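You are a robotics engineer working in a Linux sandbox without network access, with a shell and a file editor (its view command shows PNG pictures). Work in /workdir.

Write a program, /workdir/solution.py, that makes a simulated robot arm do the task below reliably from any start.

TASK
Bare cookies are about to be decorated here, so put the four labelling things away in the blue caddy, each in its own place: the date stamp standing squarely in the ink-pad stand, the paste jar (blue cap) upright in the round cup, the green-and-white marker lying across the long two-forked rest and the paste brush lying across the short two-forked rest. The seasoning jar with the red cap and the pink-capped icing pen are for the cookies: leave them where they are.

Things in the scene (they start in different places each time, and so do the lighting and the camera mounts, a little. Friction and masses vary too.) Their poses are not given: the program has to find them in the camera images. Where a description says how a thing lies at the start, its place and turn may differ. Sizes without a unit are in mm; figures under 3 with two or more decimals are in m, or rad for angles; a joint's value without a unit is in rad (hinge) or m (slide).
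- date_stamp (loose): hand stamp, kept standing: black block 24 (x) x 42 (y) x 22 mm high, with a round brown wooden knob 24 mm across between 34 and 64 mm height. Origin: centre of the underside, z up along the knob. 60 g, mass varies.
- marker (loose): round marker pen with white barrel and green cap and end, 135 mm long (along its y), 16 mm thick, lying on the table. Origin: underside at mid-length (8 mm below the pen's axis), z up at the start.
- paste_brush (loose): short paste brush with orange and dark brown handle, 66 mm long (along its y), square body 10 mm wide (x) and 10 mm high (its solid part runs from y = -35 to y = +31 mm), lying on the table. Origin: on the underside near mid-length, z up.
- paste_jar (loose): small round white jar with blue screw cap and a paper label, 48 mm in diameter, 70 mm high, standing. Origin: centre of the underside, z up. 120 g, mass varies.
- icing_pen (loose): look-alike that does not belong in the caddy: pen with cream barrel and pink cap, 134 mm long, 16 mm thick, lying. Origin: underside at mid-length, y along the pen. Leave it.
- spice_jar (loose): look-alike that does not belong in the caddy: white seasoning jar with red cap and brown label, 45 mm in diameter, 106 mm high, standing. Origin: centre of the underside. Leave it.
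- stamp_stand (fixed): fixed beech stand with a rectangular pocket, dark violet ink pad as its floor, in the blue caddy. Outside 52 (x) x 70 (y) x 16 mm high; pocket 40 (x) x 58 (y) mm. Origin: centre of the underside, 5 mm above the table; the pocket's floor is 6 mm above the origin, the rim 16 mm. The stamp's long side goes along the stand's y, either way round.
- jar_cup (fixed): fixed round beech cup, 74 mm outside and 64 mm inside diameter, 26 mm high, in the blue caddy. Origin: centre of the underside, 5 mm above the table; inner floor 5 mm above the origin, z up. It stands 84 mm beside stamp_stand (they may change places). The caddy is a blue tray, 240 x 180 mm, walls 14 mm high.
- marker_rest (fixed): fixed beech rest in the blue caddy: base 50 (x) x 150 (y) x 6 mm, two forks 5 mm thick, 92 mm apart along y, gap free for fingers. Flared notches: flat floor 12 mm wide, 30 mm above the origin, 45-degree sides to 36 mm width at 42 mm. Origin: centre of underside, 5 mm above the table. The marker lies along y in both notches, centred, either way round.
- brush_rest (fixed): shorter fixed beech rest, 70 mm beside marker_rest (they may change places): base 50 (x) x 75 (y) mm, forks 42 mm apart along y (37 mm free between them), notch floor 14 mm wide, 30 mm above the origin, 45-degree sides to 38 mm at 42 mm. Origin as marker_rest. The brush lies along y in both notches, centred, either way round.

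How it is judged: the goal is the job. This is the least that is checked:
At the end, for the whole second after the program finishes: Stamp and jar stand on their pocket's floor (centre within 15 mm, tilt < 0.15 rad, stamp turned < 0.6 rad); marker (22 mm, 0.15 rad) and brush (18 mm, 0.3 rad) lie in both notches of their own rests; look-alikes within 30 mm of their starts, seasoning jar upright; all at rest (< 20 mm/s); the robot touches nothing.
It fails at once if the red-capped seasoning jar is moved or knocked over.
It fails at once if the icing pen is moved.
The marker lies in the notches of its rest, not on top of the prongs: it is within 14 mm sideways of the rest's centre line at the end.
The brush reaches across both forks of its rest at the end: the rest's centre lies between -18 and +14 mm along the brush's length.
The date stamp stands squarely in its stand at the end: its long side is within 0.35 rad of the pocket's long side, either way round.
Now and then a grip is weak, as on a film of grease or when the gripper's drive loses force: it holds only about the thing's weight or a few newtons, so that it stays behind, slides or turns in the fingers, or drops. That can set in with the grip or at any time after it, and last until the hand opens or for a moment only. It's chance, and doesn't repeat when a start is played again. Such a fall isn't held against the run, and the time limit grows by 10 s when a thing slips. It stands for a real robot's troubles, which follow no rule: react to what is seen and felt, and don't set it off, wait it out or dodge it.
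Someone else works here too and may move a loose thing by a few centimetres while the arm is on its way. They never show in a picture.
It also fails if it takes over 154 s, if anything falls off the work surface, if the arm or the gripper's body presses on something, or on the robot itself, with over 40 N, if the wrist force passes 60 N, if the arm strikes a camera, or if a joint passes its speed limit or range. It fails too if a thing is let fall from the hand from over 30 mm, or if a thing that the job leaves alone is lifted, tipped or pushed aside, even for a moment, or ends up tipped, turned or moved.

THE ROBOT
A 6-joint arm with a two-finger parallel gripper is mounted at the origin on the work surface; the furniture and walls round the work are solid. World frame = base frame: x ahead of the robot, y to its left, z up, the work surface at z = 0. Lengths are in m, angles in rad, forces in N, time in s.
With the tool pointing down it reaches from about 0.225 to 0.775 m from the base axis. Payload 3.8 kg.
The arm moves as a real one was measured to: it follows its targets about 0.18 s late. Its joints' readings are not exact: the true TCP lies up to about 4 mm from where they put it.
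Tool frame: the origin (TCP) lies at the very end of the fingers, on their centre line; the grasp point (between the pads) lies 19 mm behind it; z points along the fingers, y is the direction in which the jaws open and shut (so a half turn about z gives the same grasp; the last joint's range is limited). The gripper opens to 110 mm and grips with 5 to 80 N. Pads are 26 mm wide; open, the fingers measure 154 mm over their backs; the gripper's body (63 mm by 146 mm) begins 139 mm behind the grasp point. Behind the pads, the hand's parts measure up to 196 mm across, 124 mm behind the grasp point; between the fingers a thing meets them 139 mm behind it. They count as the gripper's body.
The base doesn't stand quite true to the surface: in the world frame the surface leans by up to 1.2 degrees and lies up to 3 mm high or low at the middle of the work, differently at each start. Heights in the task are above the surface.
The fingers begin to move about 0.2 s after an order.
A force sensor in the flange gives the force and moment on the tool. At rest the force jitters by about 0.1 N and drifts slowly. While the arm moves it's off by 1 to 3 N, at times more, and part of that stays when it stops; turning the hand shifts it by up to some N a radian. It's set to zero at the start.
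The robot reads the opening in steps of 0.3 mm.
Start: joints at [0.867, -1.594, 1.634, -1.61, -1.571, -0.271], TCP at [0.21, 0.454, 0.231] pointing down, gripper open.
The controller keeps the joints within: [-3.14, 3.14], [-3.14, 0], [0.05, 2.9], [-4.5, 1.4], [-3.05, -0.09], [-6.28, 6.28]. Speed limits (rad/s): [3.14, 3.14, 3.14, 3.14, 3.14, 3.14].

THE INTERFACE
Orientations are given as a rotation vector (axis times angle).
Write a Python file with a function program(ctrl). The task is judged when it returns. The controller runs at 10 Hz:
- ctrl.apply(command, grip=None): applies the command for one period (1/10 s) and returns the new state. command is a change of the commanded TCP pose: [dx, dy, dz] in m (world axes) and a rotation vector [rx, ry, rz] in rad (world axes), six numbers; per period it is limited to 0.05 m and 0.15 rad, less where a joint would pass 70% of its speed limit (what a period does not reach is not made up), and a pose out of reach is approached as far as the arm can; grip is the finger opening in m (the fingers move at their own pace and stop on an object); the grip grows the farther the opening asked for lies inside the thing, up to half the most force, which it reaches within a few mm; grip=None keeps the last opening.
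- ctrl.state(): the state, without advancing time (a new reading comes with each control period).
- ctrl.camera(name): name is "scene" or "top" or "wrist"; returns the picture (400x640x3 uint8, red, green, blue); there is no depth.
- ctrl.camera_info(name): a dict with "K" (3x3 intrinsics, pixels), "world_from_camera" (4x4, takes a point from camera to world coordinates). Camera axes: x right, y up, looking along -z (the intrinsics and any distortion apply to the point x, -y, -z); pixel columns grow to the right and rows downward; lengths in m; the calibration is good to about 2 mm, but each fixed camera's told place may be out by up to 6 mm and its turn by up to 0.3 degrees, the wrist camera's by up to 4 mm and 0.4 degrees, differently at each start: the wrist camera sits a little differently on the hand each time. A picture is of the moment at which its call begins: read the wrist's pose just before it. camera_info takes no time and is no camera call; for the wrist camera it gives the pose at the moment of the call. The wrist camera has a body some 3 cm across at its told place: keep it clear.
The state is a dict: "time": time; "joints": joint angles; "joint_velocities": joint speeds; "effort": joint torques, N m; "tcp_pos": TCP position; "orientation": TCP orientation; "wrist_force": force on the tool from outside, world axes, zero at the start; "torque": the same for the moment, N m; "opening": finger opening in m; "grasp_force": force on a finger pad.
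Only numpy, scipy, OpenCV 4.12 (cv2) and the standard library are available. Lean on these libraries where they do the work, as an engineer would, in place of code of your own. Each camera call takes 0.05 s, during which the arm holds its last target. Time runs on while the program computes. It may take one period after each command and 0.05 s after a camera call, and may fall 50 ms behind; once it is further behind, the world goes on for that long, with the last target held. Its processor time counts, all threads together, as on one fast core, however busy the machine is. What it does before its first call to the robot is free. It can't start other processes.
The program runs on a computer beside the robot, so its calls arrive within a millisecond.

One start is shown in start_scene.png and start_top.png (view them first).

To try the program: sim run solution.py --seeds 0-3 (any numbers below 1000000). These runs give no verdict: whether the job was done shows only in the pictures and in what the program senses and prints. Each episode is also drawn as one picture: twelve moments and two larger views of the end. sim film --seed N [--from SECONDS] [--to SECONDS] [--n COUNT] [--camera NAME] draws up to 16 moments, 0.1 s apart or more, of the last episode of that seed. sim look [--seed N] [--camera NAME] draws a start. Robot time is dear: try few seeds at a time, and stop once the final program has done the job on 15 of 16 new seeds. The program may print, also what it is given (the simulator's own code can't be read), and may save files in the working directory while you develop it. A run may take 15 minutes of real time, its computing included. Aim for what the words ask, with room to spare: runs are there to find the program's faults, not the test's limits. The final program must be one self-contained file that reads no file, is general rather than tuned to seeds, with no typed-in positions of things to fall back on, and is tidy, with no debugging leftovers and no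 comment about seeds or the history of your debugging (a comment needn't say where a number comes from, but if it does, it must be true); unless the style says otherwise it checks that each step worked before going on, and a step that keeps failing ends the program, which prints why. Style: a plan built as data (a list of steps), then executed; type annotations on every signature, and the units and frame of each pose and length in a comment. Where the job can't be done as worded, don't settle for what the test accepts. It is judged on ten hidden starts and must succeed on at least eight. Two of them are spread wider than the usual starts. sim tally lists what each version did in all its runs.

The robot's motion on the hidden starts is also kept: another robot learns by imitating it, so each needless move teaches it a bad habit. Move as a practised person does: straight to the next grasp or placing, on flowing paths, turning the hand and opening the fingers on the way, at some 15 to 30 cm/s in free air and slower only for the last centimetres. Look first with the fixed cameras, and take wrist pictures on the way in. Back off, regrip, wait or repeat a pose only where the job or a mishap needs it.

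View /workdir/start_scene.png

View /workdir/start_top.png

```bash
cd /workdir; ls -la; sim --help; sim run --help; sim look --help; sim film --help; nproc; python3 -V
```

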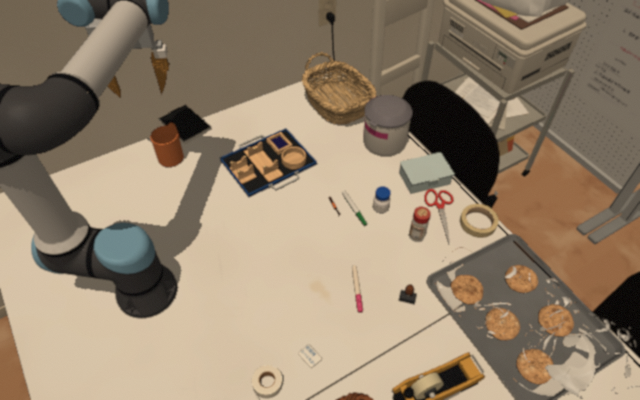

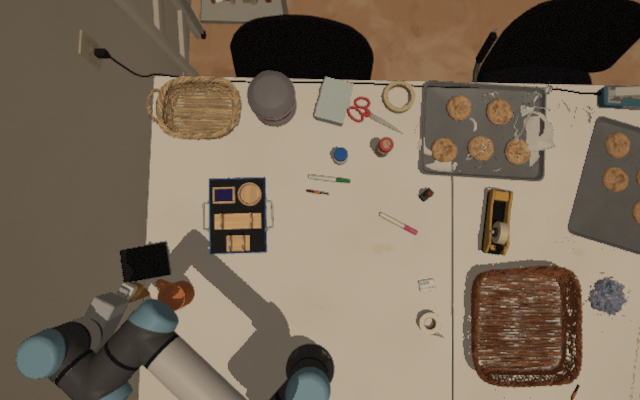

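```text
total 672
drwxr-xr-x  3 agent agent   4096 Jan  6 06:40 .
drwxr-xr-x 23 root  root    4096 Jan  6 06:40 ..
drwxr-xr-x  2 agent agent   4096 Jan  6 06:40 pics
-rw-r--r--  1 agent agent 332190 Jan  1  1970 start_scene.png
-rw-r--r--  1 agent agent 337652 Jan  1  1970 start_top.png
usage: sim [-h] {run,look,film,tally} ...

positional arguments:
  {run,look,film,tally}

options:
  -h, --help            show this help message and exit
usage: sim run [-h] [--seeds SEEDS] [--film] program

positional arguments:
  program

options:
  -h, --help     show this help message and exit
  --seeds SEEDS
  --film
usage: sim look [-h] [--seed SEED] [--camera CAMERA]

options:
  -h, --help       show this help message and exit
  --seed SEED
  --camera CAMERA
usage: sim film [-h] [--seed SEED] [--from START] [--to STOP] [--n N]
                [--camera CAMERA]

options:
  -h, --help       show this help message and exit
  --seed SEED
  --from START
  --to STOP
  --n N
  --camera CAMERA
4
Python 3.13.15
```

```bash
cd /workdir; for s in 0 1 2 3; do sim look --seed $s --camera top; done; sim look --seed 0 --camera wrist; sim look --seed 0; ls pics; sim tally; python3 -c "import matplotlib, PIL"
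```

```text
picture: /workdir/pics/look_1.png
picture: /workdir/pics/look_2.png
picture: /workdir/pics/look_3.png
picture: /workdir/pics/look_4.png
picture: /workdir/pics/look_5.png
picture: /workdir/pics/look_6.png
look_1.png
look_2.png
look_3.png
look_4.png
look_5.png
look_6.png
no runs yet
Traceback (most recent call last):
  File "<string>", line 1, in <module>
    import matplotlib, PIL
ModuleNotFoundError: No module named 'matplotlib'
```

```bash
cd /workdir; python3 -c "
import cv2,numpy as np
I=[cv2.imread(f'pics/look_{i}.png') for i in range(1,7)]
print([i.shape for i in I])
cv2.imwrite('m.png',np.vstack([np.hstack(I[0:2]),np.hstack(I[2:4]),np.hstack(I[4:6])]))"
```

View /workdir/m.png

```text
[(400, 640, 3), (400, 640, 3), (400, 640, 3), (400, 640, 3), (400, 640, 3), (400, 640, 3)]
```

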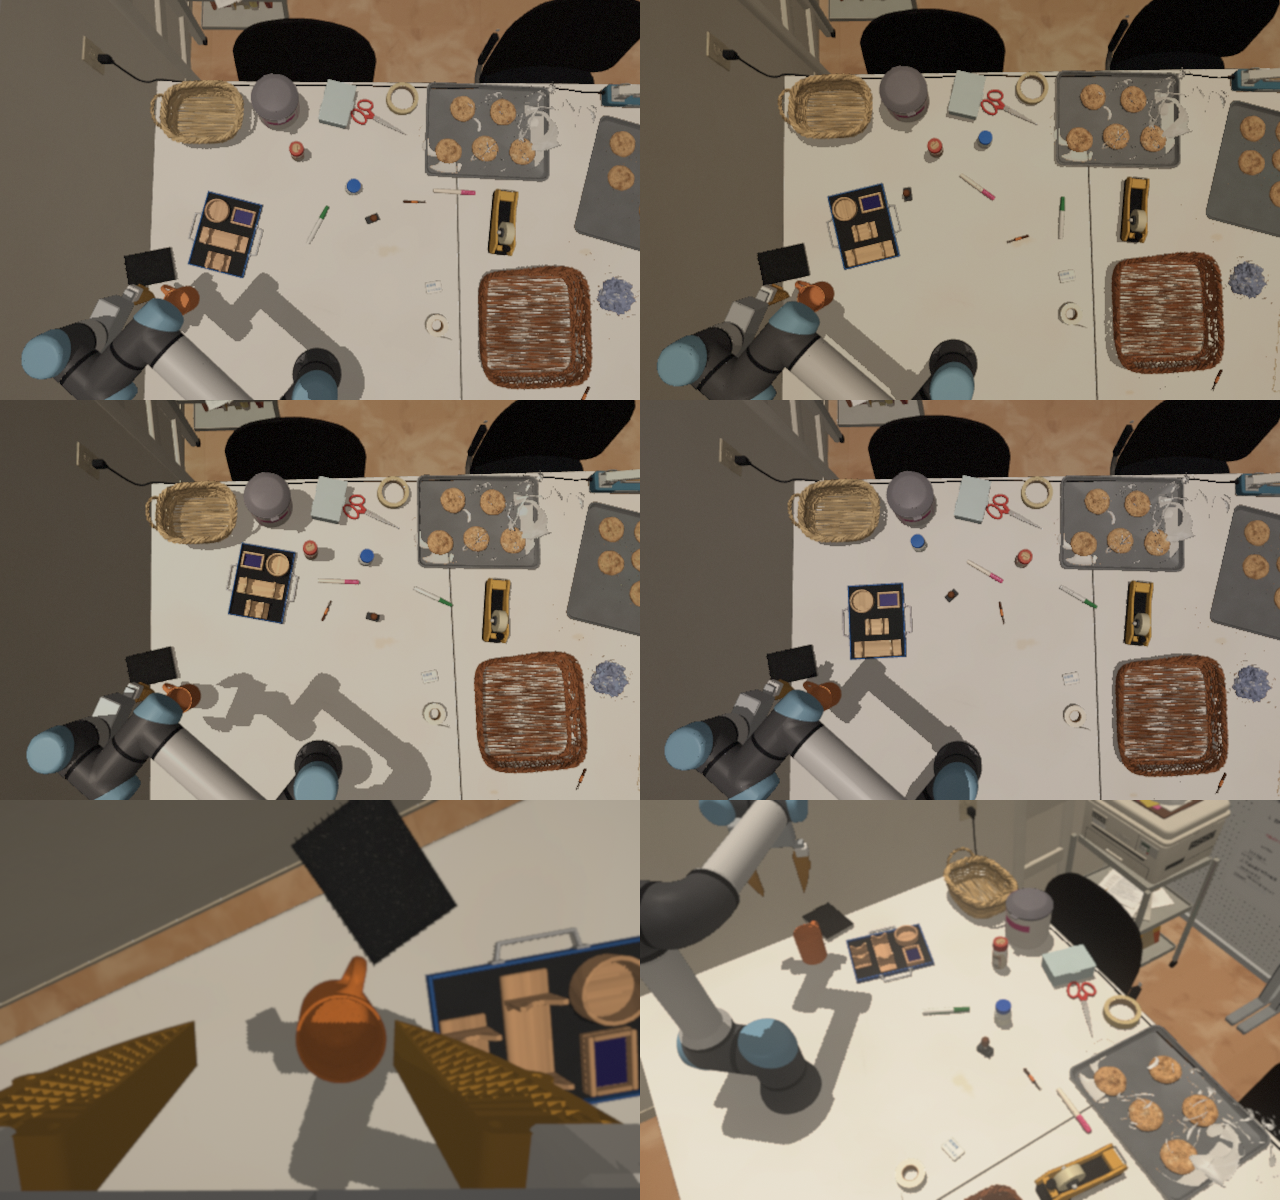

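```bash
cd /workdir; mkdir -p dev data; cat > dev/probe0.py <<'E'
import numpy as np, cv2, pickle, time, os
def program(ctrl):
    d={}
    d['state']=ctrl.state()
    for n in ('top','scene','wrist'):
        d[n+'_info']=ctrl.camera_info(n); d[n]=ctrl.camera(n)
    k=len([f for f in os.listdir('/workdir/data') if f.startswith('start_')])
    pickle.dump(d,open(f'/workdir/data/start_{k}.pkl','wb'))
    np.set_printoptions(precision=4,suppress=True)
    if k<2:
        print(d['state'])
        for n in ('top','scene','wrist'): print(n,d[n+'_info'])
E
sim run dev/probe0.py --seeds 0-1; ls data pics
```

```text
seed 0: ran (1.45 s)
  peaks (forces smoothed over 0.04 s; joint_speed as a share of its limit): {'wrist_N': 0.02, 'joint_speed': 0.0}
  printed:
    {'time': 0.0, 'joints': array([ 0.8667, -1.5943,  1.6338, -1.6103, -1.5708, -0.2713]), 'joint_velocities': array([ 0.0016, -0.0009, -0.003 , -0.0014, -0.003 , -0.0003]), 'effort': array([ -0.0425, -23.7613, -24.5494,  -2.8075,  -0.0015,   0.0036]), 'tcp_pos': array([0.2097, 0.4539, 0.2311]), 'orientation': array([-1.6927,  2.6466, -0.    ]), 'wrist_force': array([0., 0., 0.]), 'torque': array([-0.0001, -0.0008,  0.0005]), 'grasp_force': 0.0, 'opening': 0.11054399999999999}
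    top {'K': array([[420.7505,   0.    , 322.1984],
           [  0.    , 420.7505, 203.853 ],
           [  0.    ,   0.    ,   1.    ]]), 'world_from_camera': array([[ 0.0027,  0.9965, -0.084 ,  0.4155],
           [-1.    ,  0.0019, -0.0096, -0.027 ],
           [-0.0094,  0.084 ,  0.9964,  1.3519],
           [ 0.    ,  0.    ,  0.    ,  1.    ]])}
    scene {'K': array([[538.1502,   0.    , 325.5669],
           [  0.    , 538.1502, 208.4818],
           [  0.    ,   0.    ,   1.    ]]), 'world_from_camera': array([[ 0.8496,  0.4255, -0.3118,  0.0322],
           [-0.5267,  0.6526, -0.5447, -0.8551],
           [-0.0283,  0.627 ,  0.7785,  1.2033],
           [ 0.    ,  0.    ,  0.    ,  1.    ]])}
    wrist {'K': array([[409.6682,   0.    , 315.8557],
           [  0.    , 409.6682, 201.812 ],
           [  0.    ,   0.    ,   1.    ]]), 'world_from_camera': array([[ 0.9074,  0.4119,  0.0832,  0.2481],
           [-0.4202,  0.8895,  0.1796,  0.5089],
           [-0.    , -0.1979,  0.9802,  0.4525],
           [ 0.    ,  0.    ,  0.    ,  1.    ]])}
seed 1: ran (1.45 s)
  peaks (forces smoothed over 0.04 s; joint_speed as a share of its limit): {'wrist_N': 0.02, 'joint_speed': 0.0}
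  printed:
    {'time': 0.0, 'joints': array([ 0.8667, -1.5943,  1.6338, -1.6103, -1.5708, -0.2713]), 'joint_velocities': array([-0.0008,  0.0009, -0.0026, -0.0004,  0.0039,  0.0021]), 'effort': array([ -0.4759, -22.9192, -24.609 ,  -2.8575,  -0.0031,   0.0085]), 'tcp_pos': array([0.2097, 0.4539, 0.2311]), 'orientation': array([-1.6927,  2.6466, -0.    ]), 'wrist_force': array([0., 0., 0.]), 'torque': array([0.0093, 0.0062, 0.0035]), 'grasp_force': 0.0, 'opening': 0.11054399999999999}
    top {'K': array([[420.7505,   0.    , 322.1984],
           [  0.    , 420.7505, 203.853 ],
           [  0.    ,   0.    ,   1.    ]]), 'world_from_camera': array([[-0.0192,  0.9989, -0.0432,  0.4371],
           [-0.9998, -0.0189,  0.0077, -0.0212],
           [ 0.0069,  0.0433,  0.999 ,  1.3459],
           [ 0.    ,  0.    ,  0.    ,  1.    ]])}
    scene {'K': array([[538.1502,   0.    , 325.5669],
           [  0.    , 538.1502, 208.4818],
           [  0.    ,   0.    ,   1.    ]]), 'world_from_camera': array([[ 0.8533,  0.4182, -0.3114,  0.0681],
           [-0.5212,  0.6659, -0.5338, -0.822 ],
           [-0.0159,  0.6178,  0.7861,  1.2206],
           [ 0.    ,  0.    ,  0.    ,  1.    ]])}
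    wrist {'K': array([[409.6682,   0.    , 315.8557],
           [  0.    , 409.6682, 201.812 ],
           [  0.    ,   0.    ,   1.    ]]), 'world_from_camera': array([[ 0.9074,  0.4119,  0.0832,  0.2481],
           [-0.4202,  0.8895,  0.1796,  0.5089],
           [-0.    , -0.1979,  0.9802,  0.4525],
           [ 0.    ,  0.    ,  0.    ,  1.    ]])}
2 run
data:
start_0.pkl
start_1.pkl

pics:
look_1.png
look_2.png
look_3.png
look_4.png
look_5.png
look_6.png
```

```bash
cd /workdir; sim run dev/probe0.py --seeds 2-19 | tail -3; cat > dev/util.py <<'E'
import numpy as np, cv2, pickle
def proj(info,P):
    T=info['world_from_camera'];K=info['K']
    c=(np.asarray(P)-T[:3,3])@T[:3,:3]
    return np.stack([K[0,0]*c[...,0]/-c[...,2]+K[0,2],K[1,1]*c[...,1]/c[...,2]+K[1,2]],-1)
def ortho(img,info,x0,x1,y0,y1,res,z=0):
    xs=np.arange(x1,x0,-res);ys=np.arange(y1,y0,-res)
    X,Y=np.meshgrid(xs,ys,indexing='ij')
    uv=proj(info,np.stack([X,Y,np.full_like(X,z)],-1)).astype(np.float32)
    return cv2.remap(img,uv[...,0],uv[...,1],cv2.INTER_CUBIC)
def load(k): return pickle.load(open(f'/workdir/data/start_{k}.pkl','rb'))
def save(n,img): cv2.imwrite(n,img[...,::-1])
E
cd dev; python3 -c "
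from util import *
I=[]
for k in range(20):
    d=load(k); o=ortho(d['top'],d['top_info'],0.15,0.85,-0.65,0.55,0.0025); cv2.putText(o,str(k),(5,20),0,0.7,(255,255,0),2);I.append(o)
save('../m.png',np.vstack([np.hstack(I[i:i+4]) for i in range(0,20,4)]))
d=load(0)
save('../m2.png',np.vstack([ortho(d[c],d[c+'_info'],0.15,0.85,-0.65,0.55,0.0009) for c in ('top','scene')]))
"
```

View /workdir/m.png

View /workdir/m2.png

```text
seed 19: ran (1.45 s)
  peaks (forces smoothed over 0.04 s; joint_speed as a share of its limit): {'wrist_N': 0.03, 'joint_speed': 0.0}
18 run
```

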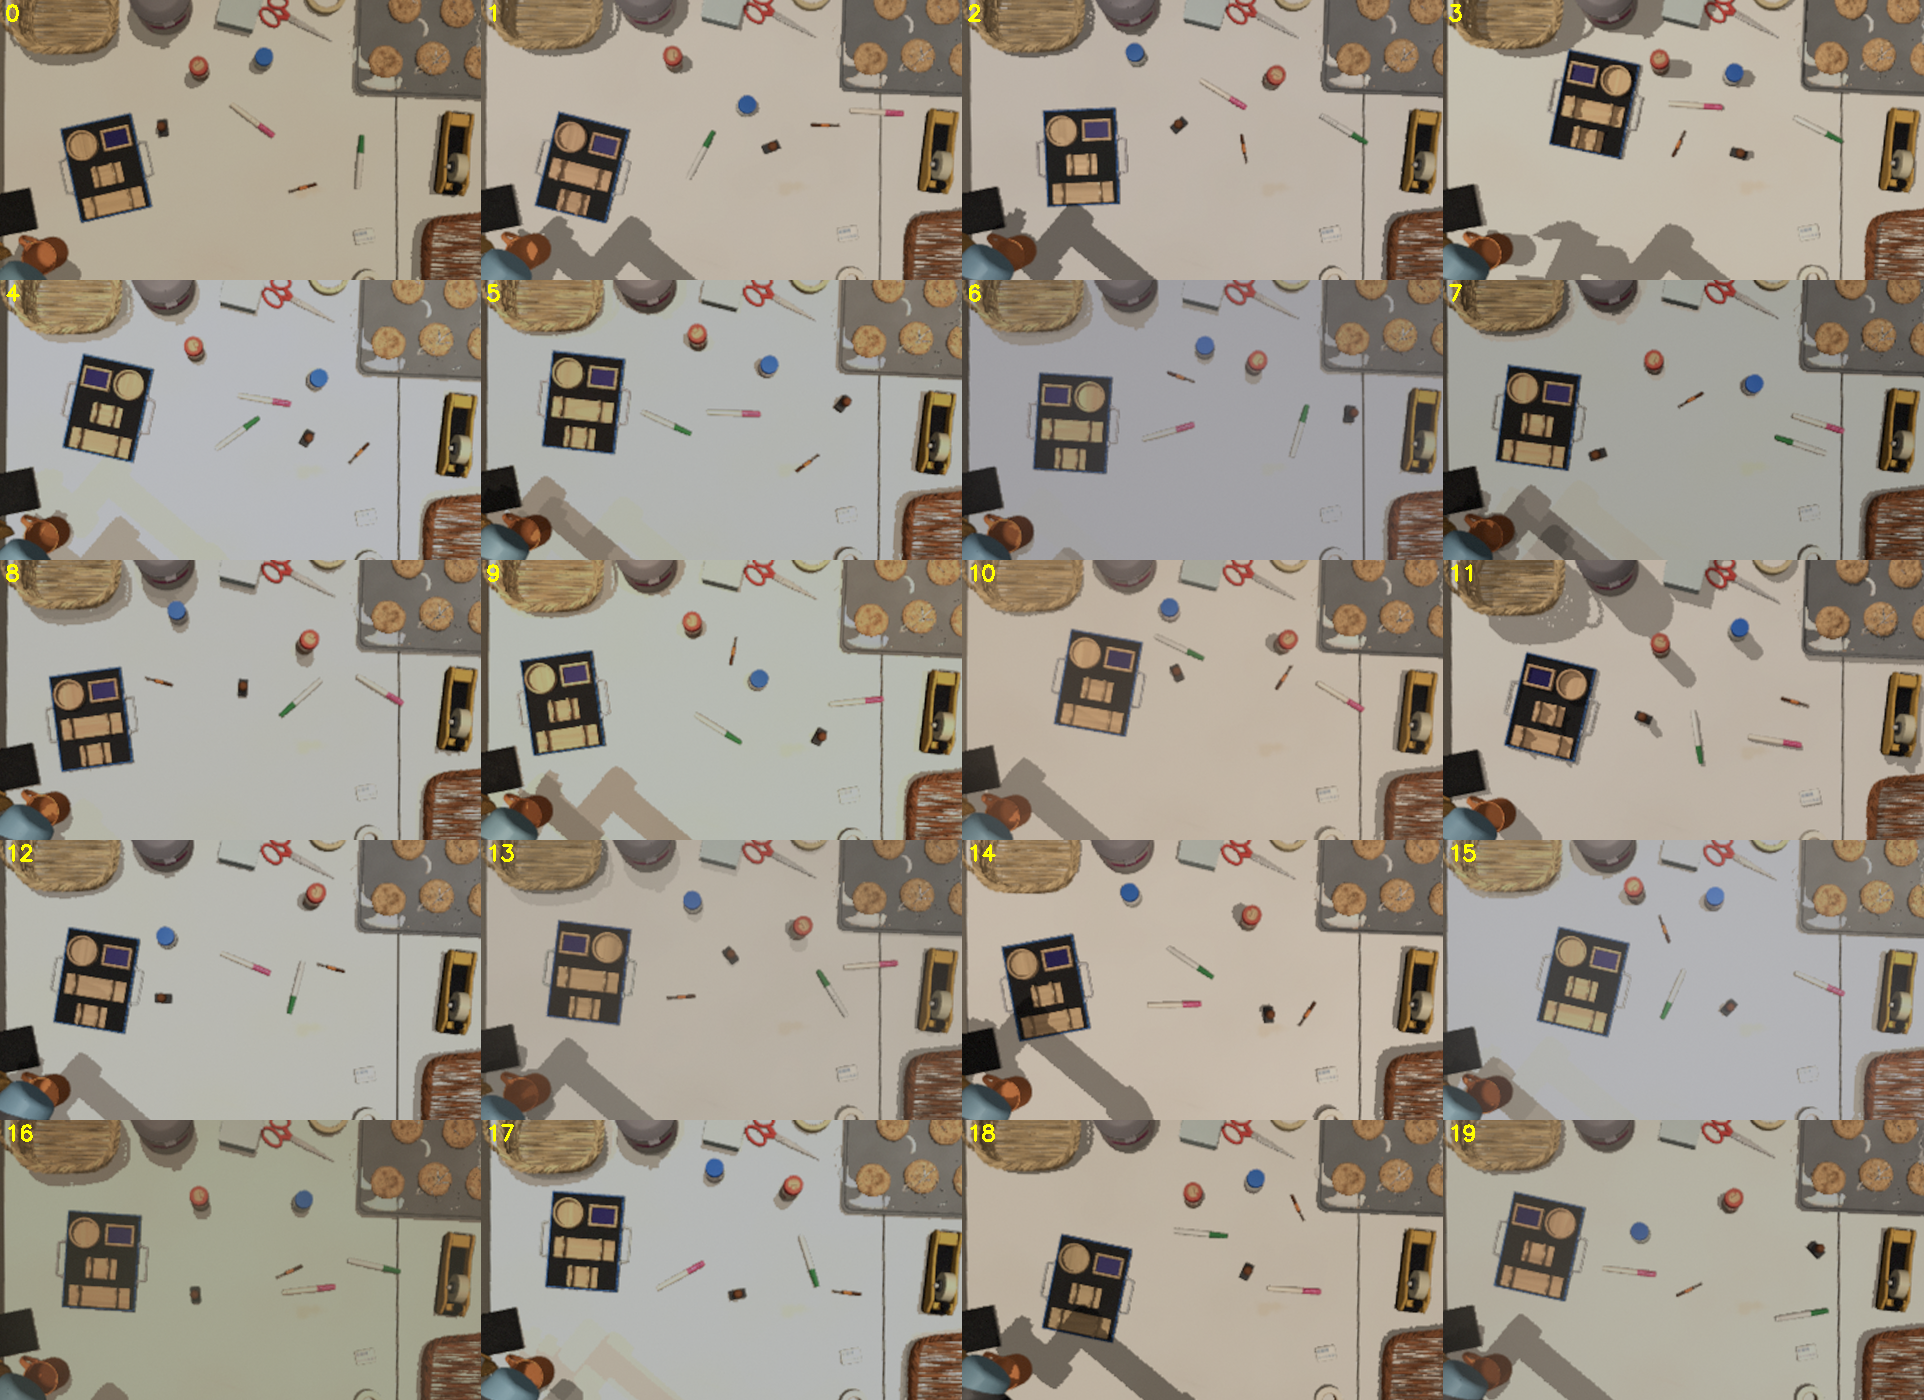

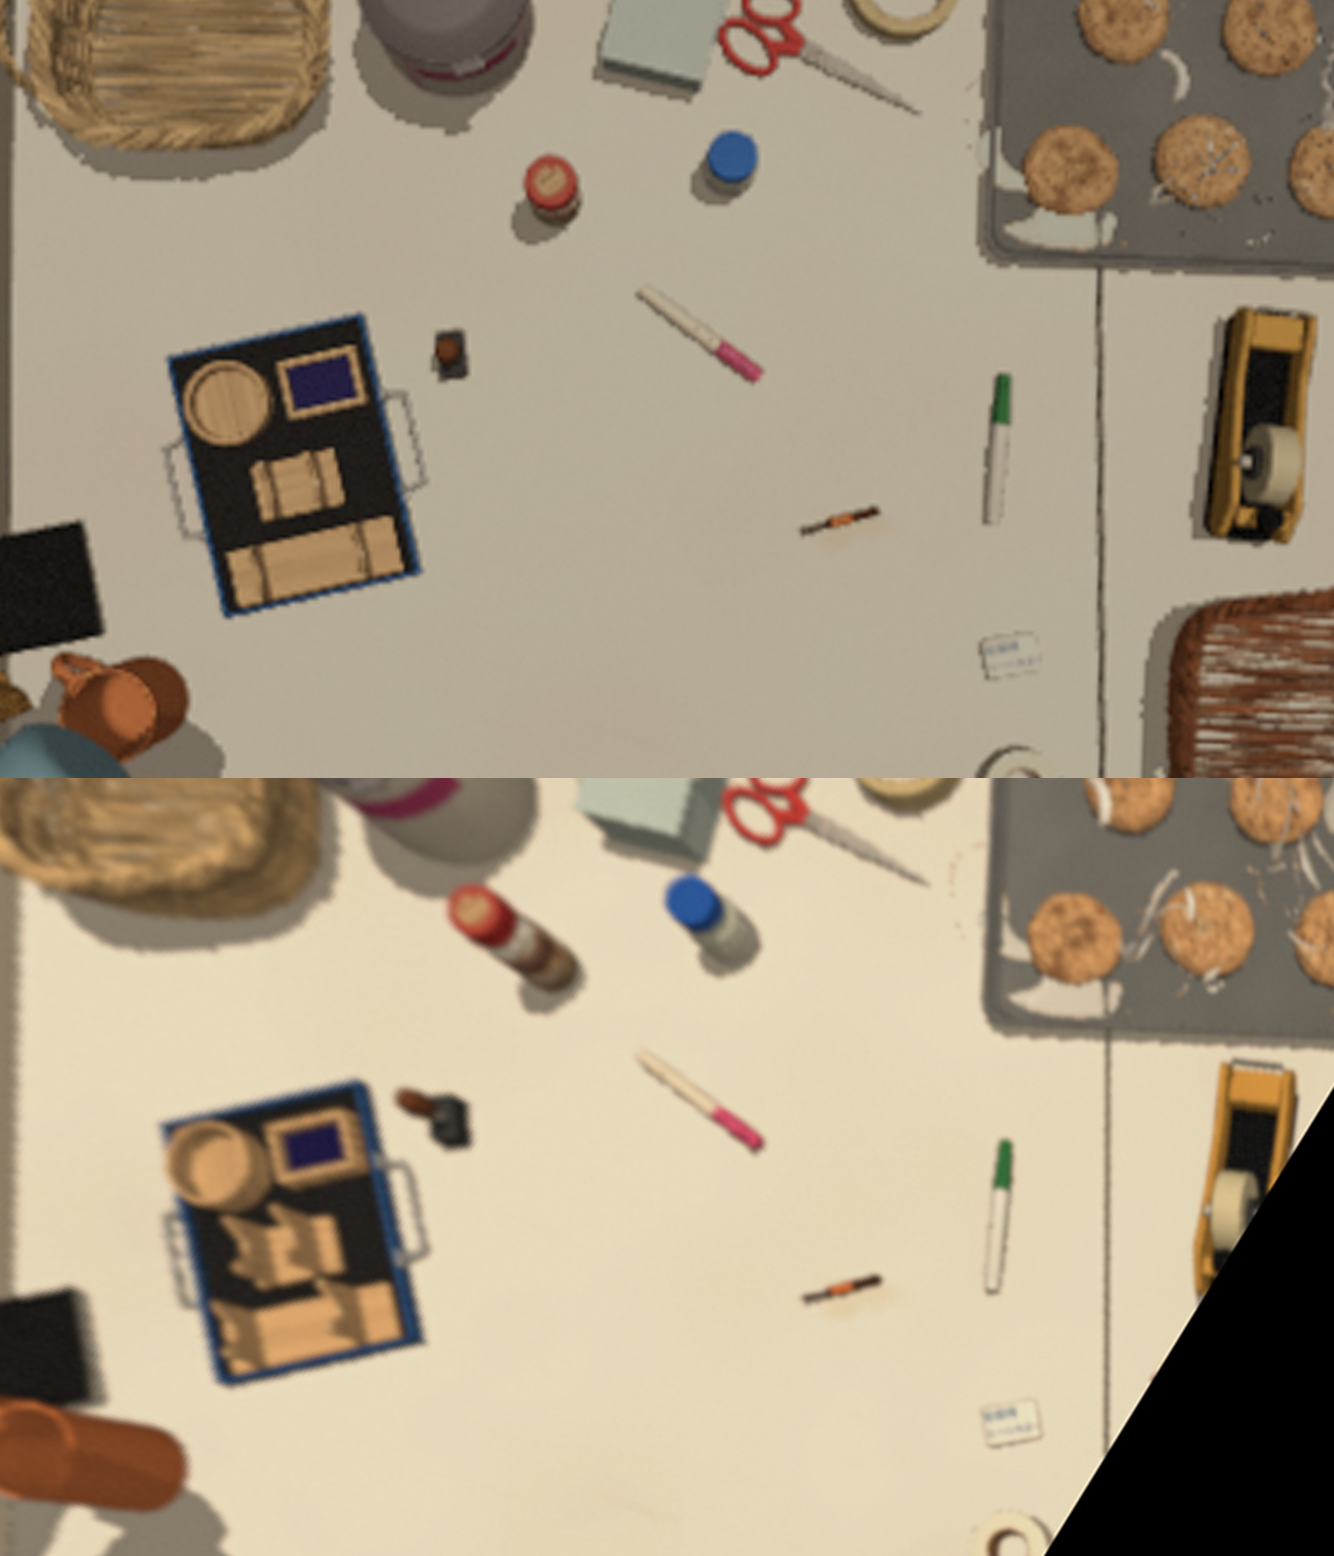

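```bash
cd /workdir; cat > dev/probe1.py <<'E'
import numpy as np, cv2, pickle, time, os
from scipy.spatial.transform import Rotation as Rot
def Rof(psi):
    c,s=np.cos(psi),np.sin(psi)
    return np.array([[-c,-s,0],[-s,c,0],[0,0,-1.]])
def program(ctrl):
    st=ctrl.state(); log=[];pics=[]
    cur=np.r_[st['tcp_pos'],st['joints'][0]-st['joints'][5]]
    def step(p,g=None):
        nonlocal cur
        d=p-cur; s=ctrl.apply([d[0],d[1],d[2],0,0,d[3]],g); cur=p.copy(); log.append((cur.copy(),g,s)); return s
    def snap(tag):
        s=ctrl.state(); i=ctrl.camera_info('wrist'); pics.append((tag,s,i,ctrl.camera('wrist')))
    def go(p,g=None,v=0.25,wait=4,tag=None):
        p=np.array(p,float);a=cur.copy()
        n=int(max(np.linalg.norm((p-a)[:3])/v*15,abs(p[3]-a[3])*12,3))
        for k in range(1,n+1):
            t=k/n; step(a+(p-a)*(3*t*t-2*t**3),g)
            if tag and k%3==0: snap(tag+'_mv')
        for k in range(wait): step(p,g)
        if tag: snap(tag)
    snap('start')
    go([0.431,0.285,0.15,1.78],tag='caddy')
    go([0.431,0.285,0.08,1.78],tag='caddy')
    for name,x,y,psi,zg,w in (('stamp',0.528,0.144,0.05,0.03,0.06),('jar',0.695,-0.104,0.0,0.045,0.085),('marker',0.447,-0.347,-0.067,0.012,0.05),('brush',0.381,-0.206,-1.32,0.012,0.045)):
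        go([cur[0],cur[1],0.15,cur[3]],wait=0)
        go([x,y,0.15,psi],w,tag=name)
        go([x,y,0.09,psi],w,tag=name)
        go([x,y,zg,psi],w,v=0.1,tag=name)
        if name in('marker','brush'):
            f0=ctrl.state()['wrist_force'][2]
            for k in range(25):
                s=step(cur-[0,0,0.001,0])
                if s['wrist_force'][2]-f0>4:break
            for k in range(5): step(cur)
            go(cur+[0,0,0.005,0])
        for k in range(10): step(cur,0.0)
        snap(name+'_grip')
        z=cur[2]
        go(cur+[0,0,0.05,0],tag=name+'_lift')
        go([x,y,z+0.001,psi],v=0.1)
        for k in range(7): step(cur,w)
    pickle.dump((log,pics),open('/workdir/data/probe1.pkl','wb'))
E
sim run dev/probe1.py --seeds 1; cd dev; python3 -c "
from util import *
log,pics=pickle.load(open('../data/probe1.pkl','rb'))
I=[]
for k,(t,s,i,im) in enumerate(pics):
    if t.endswith('mv'):continue
    im=im.copy();cv2.putText(im,f'{k} {t} {s[\"tcp_pos\"][2]:.3f}',(5,20),0,0.6,(255,255,0),2);I.append(im)
print(len(I))
I+= [I[0]*0]*(24-len(I))
save('../m.png',np.vstack([np.hstack(I[i:i+3]) for i in range(0,12,3)]))
save('../m2.png',np.vstack([np.hstack(I[i:i+3]) for i in range(12,24,3)]))
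"
```

View /workdir/m.png

View /workdir/m2.png

```text
seed 1: ran (46.6 s)
  peaks (forces smoothed over 0.04 s; joint_speed as a share of its limit): {'wrist_N': 16.42, 'joint_speed': 0.4}
seed 1 drawn, picture: /workdir/pics/film_21_1.png
1 run
23
```

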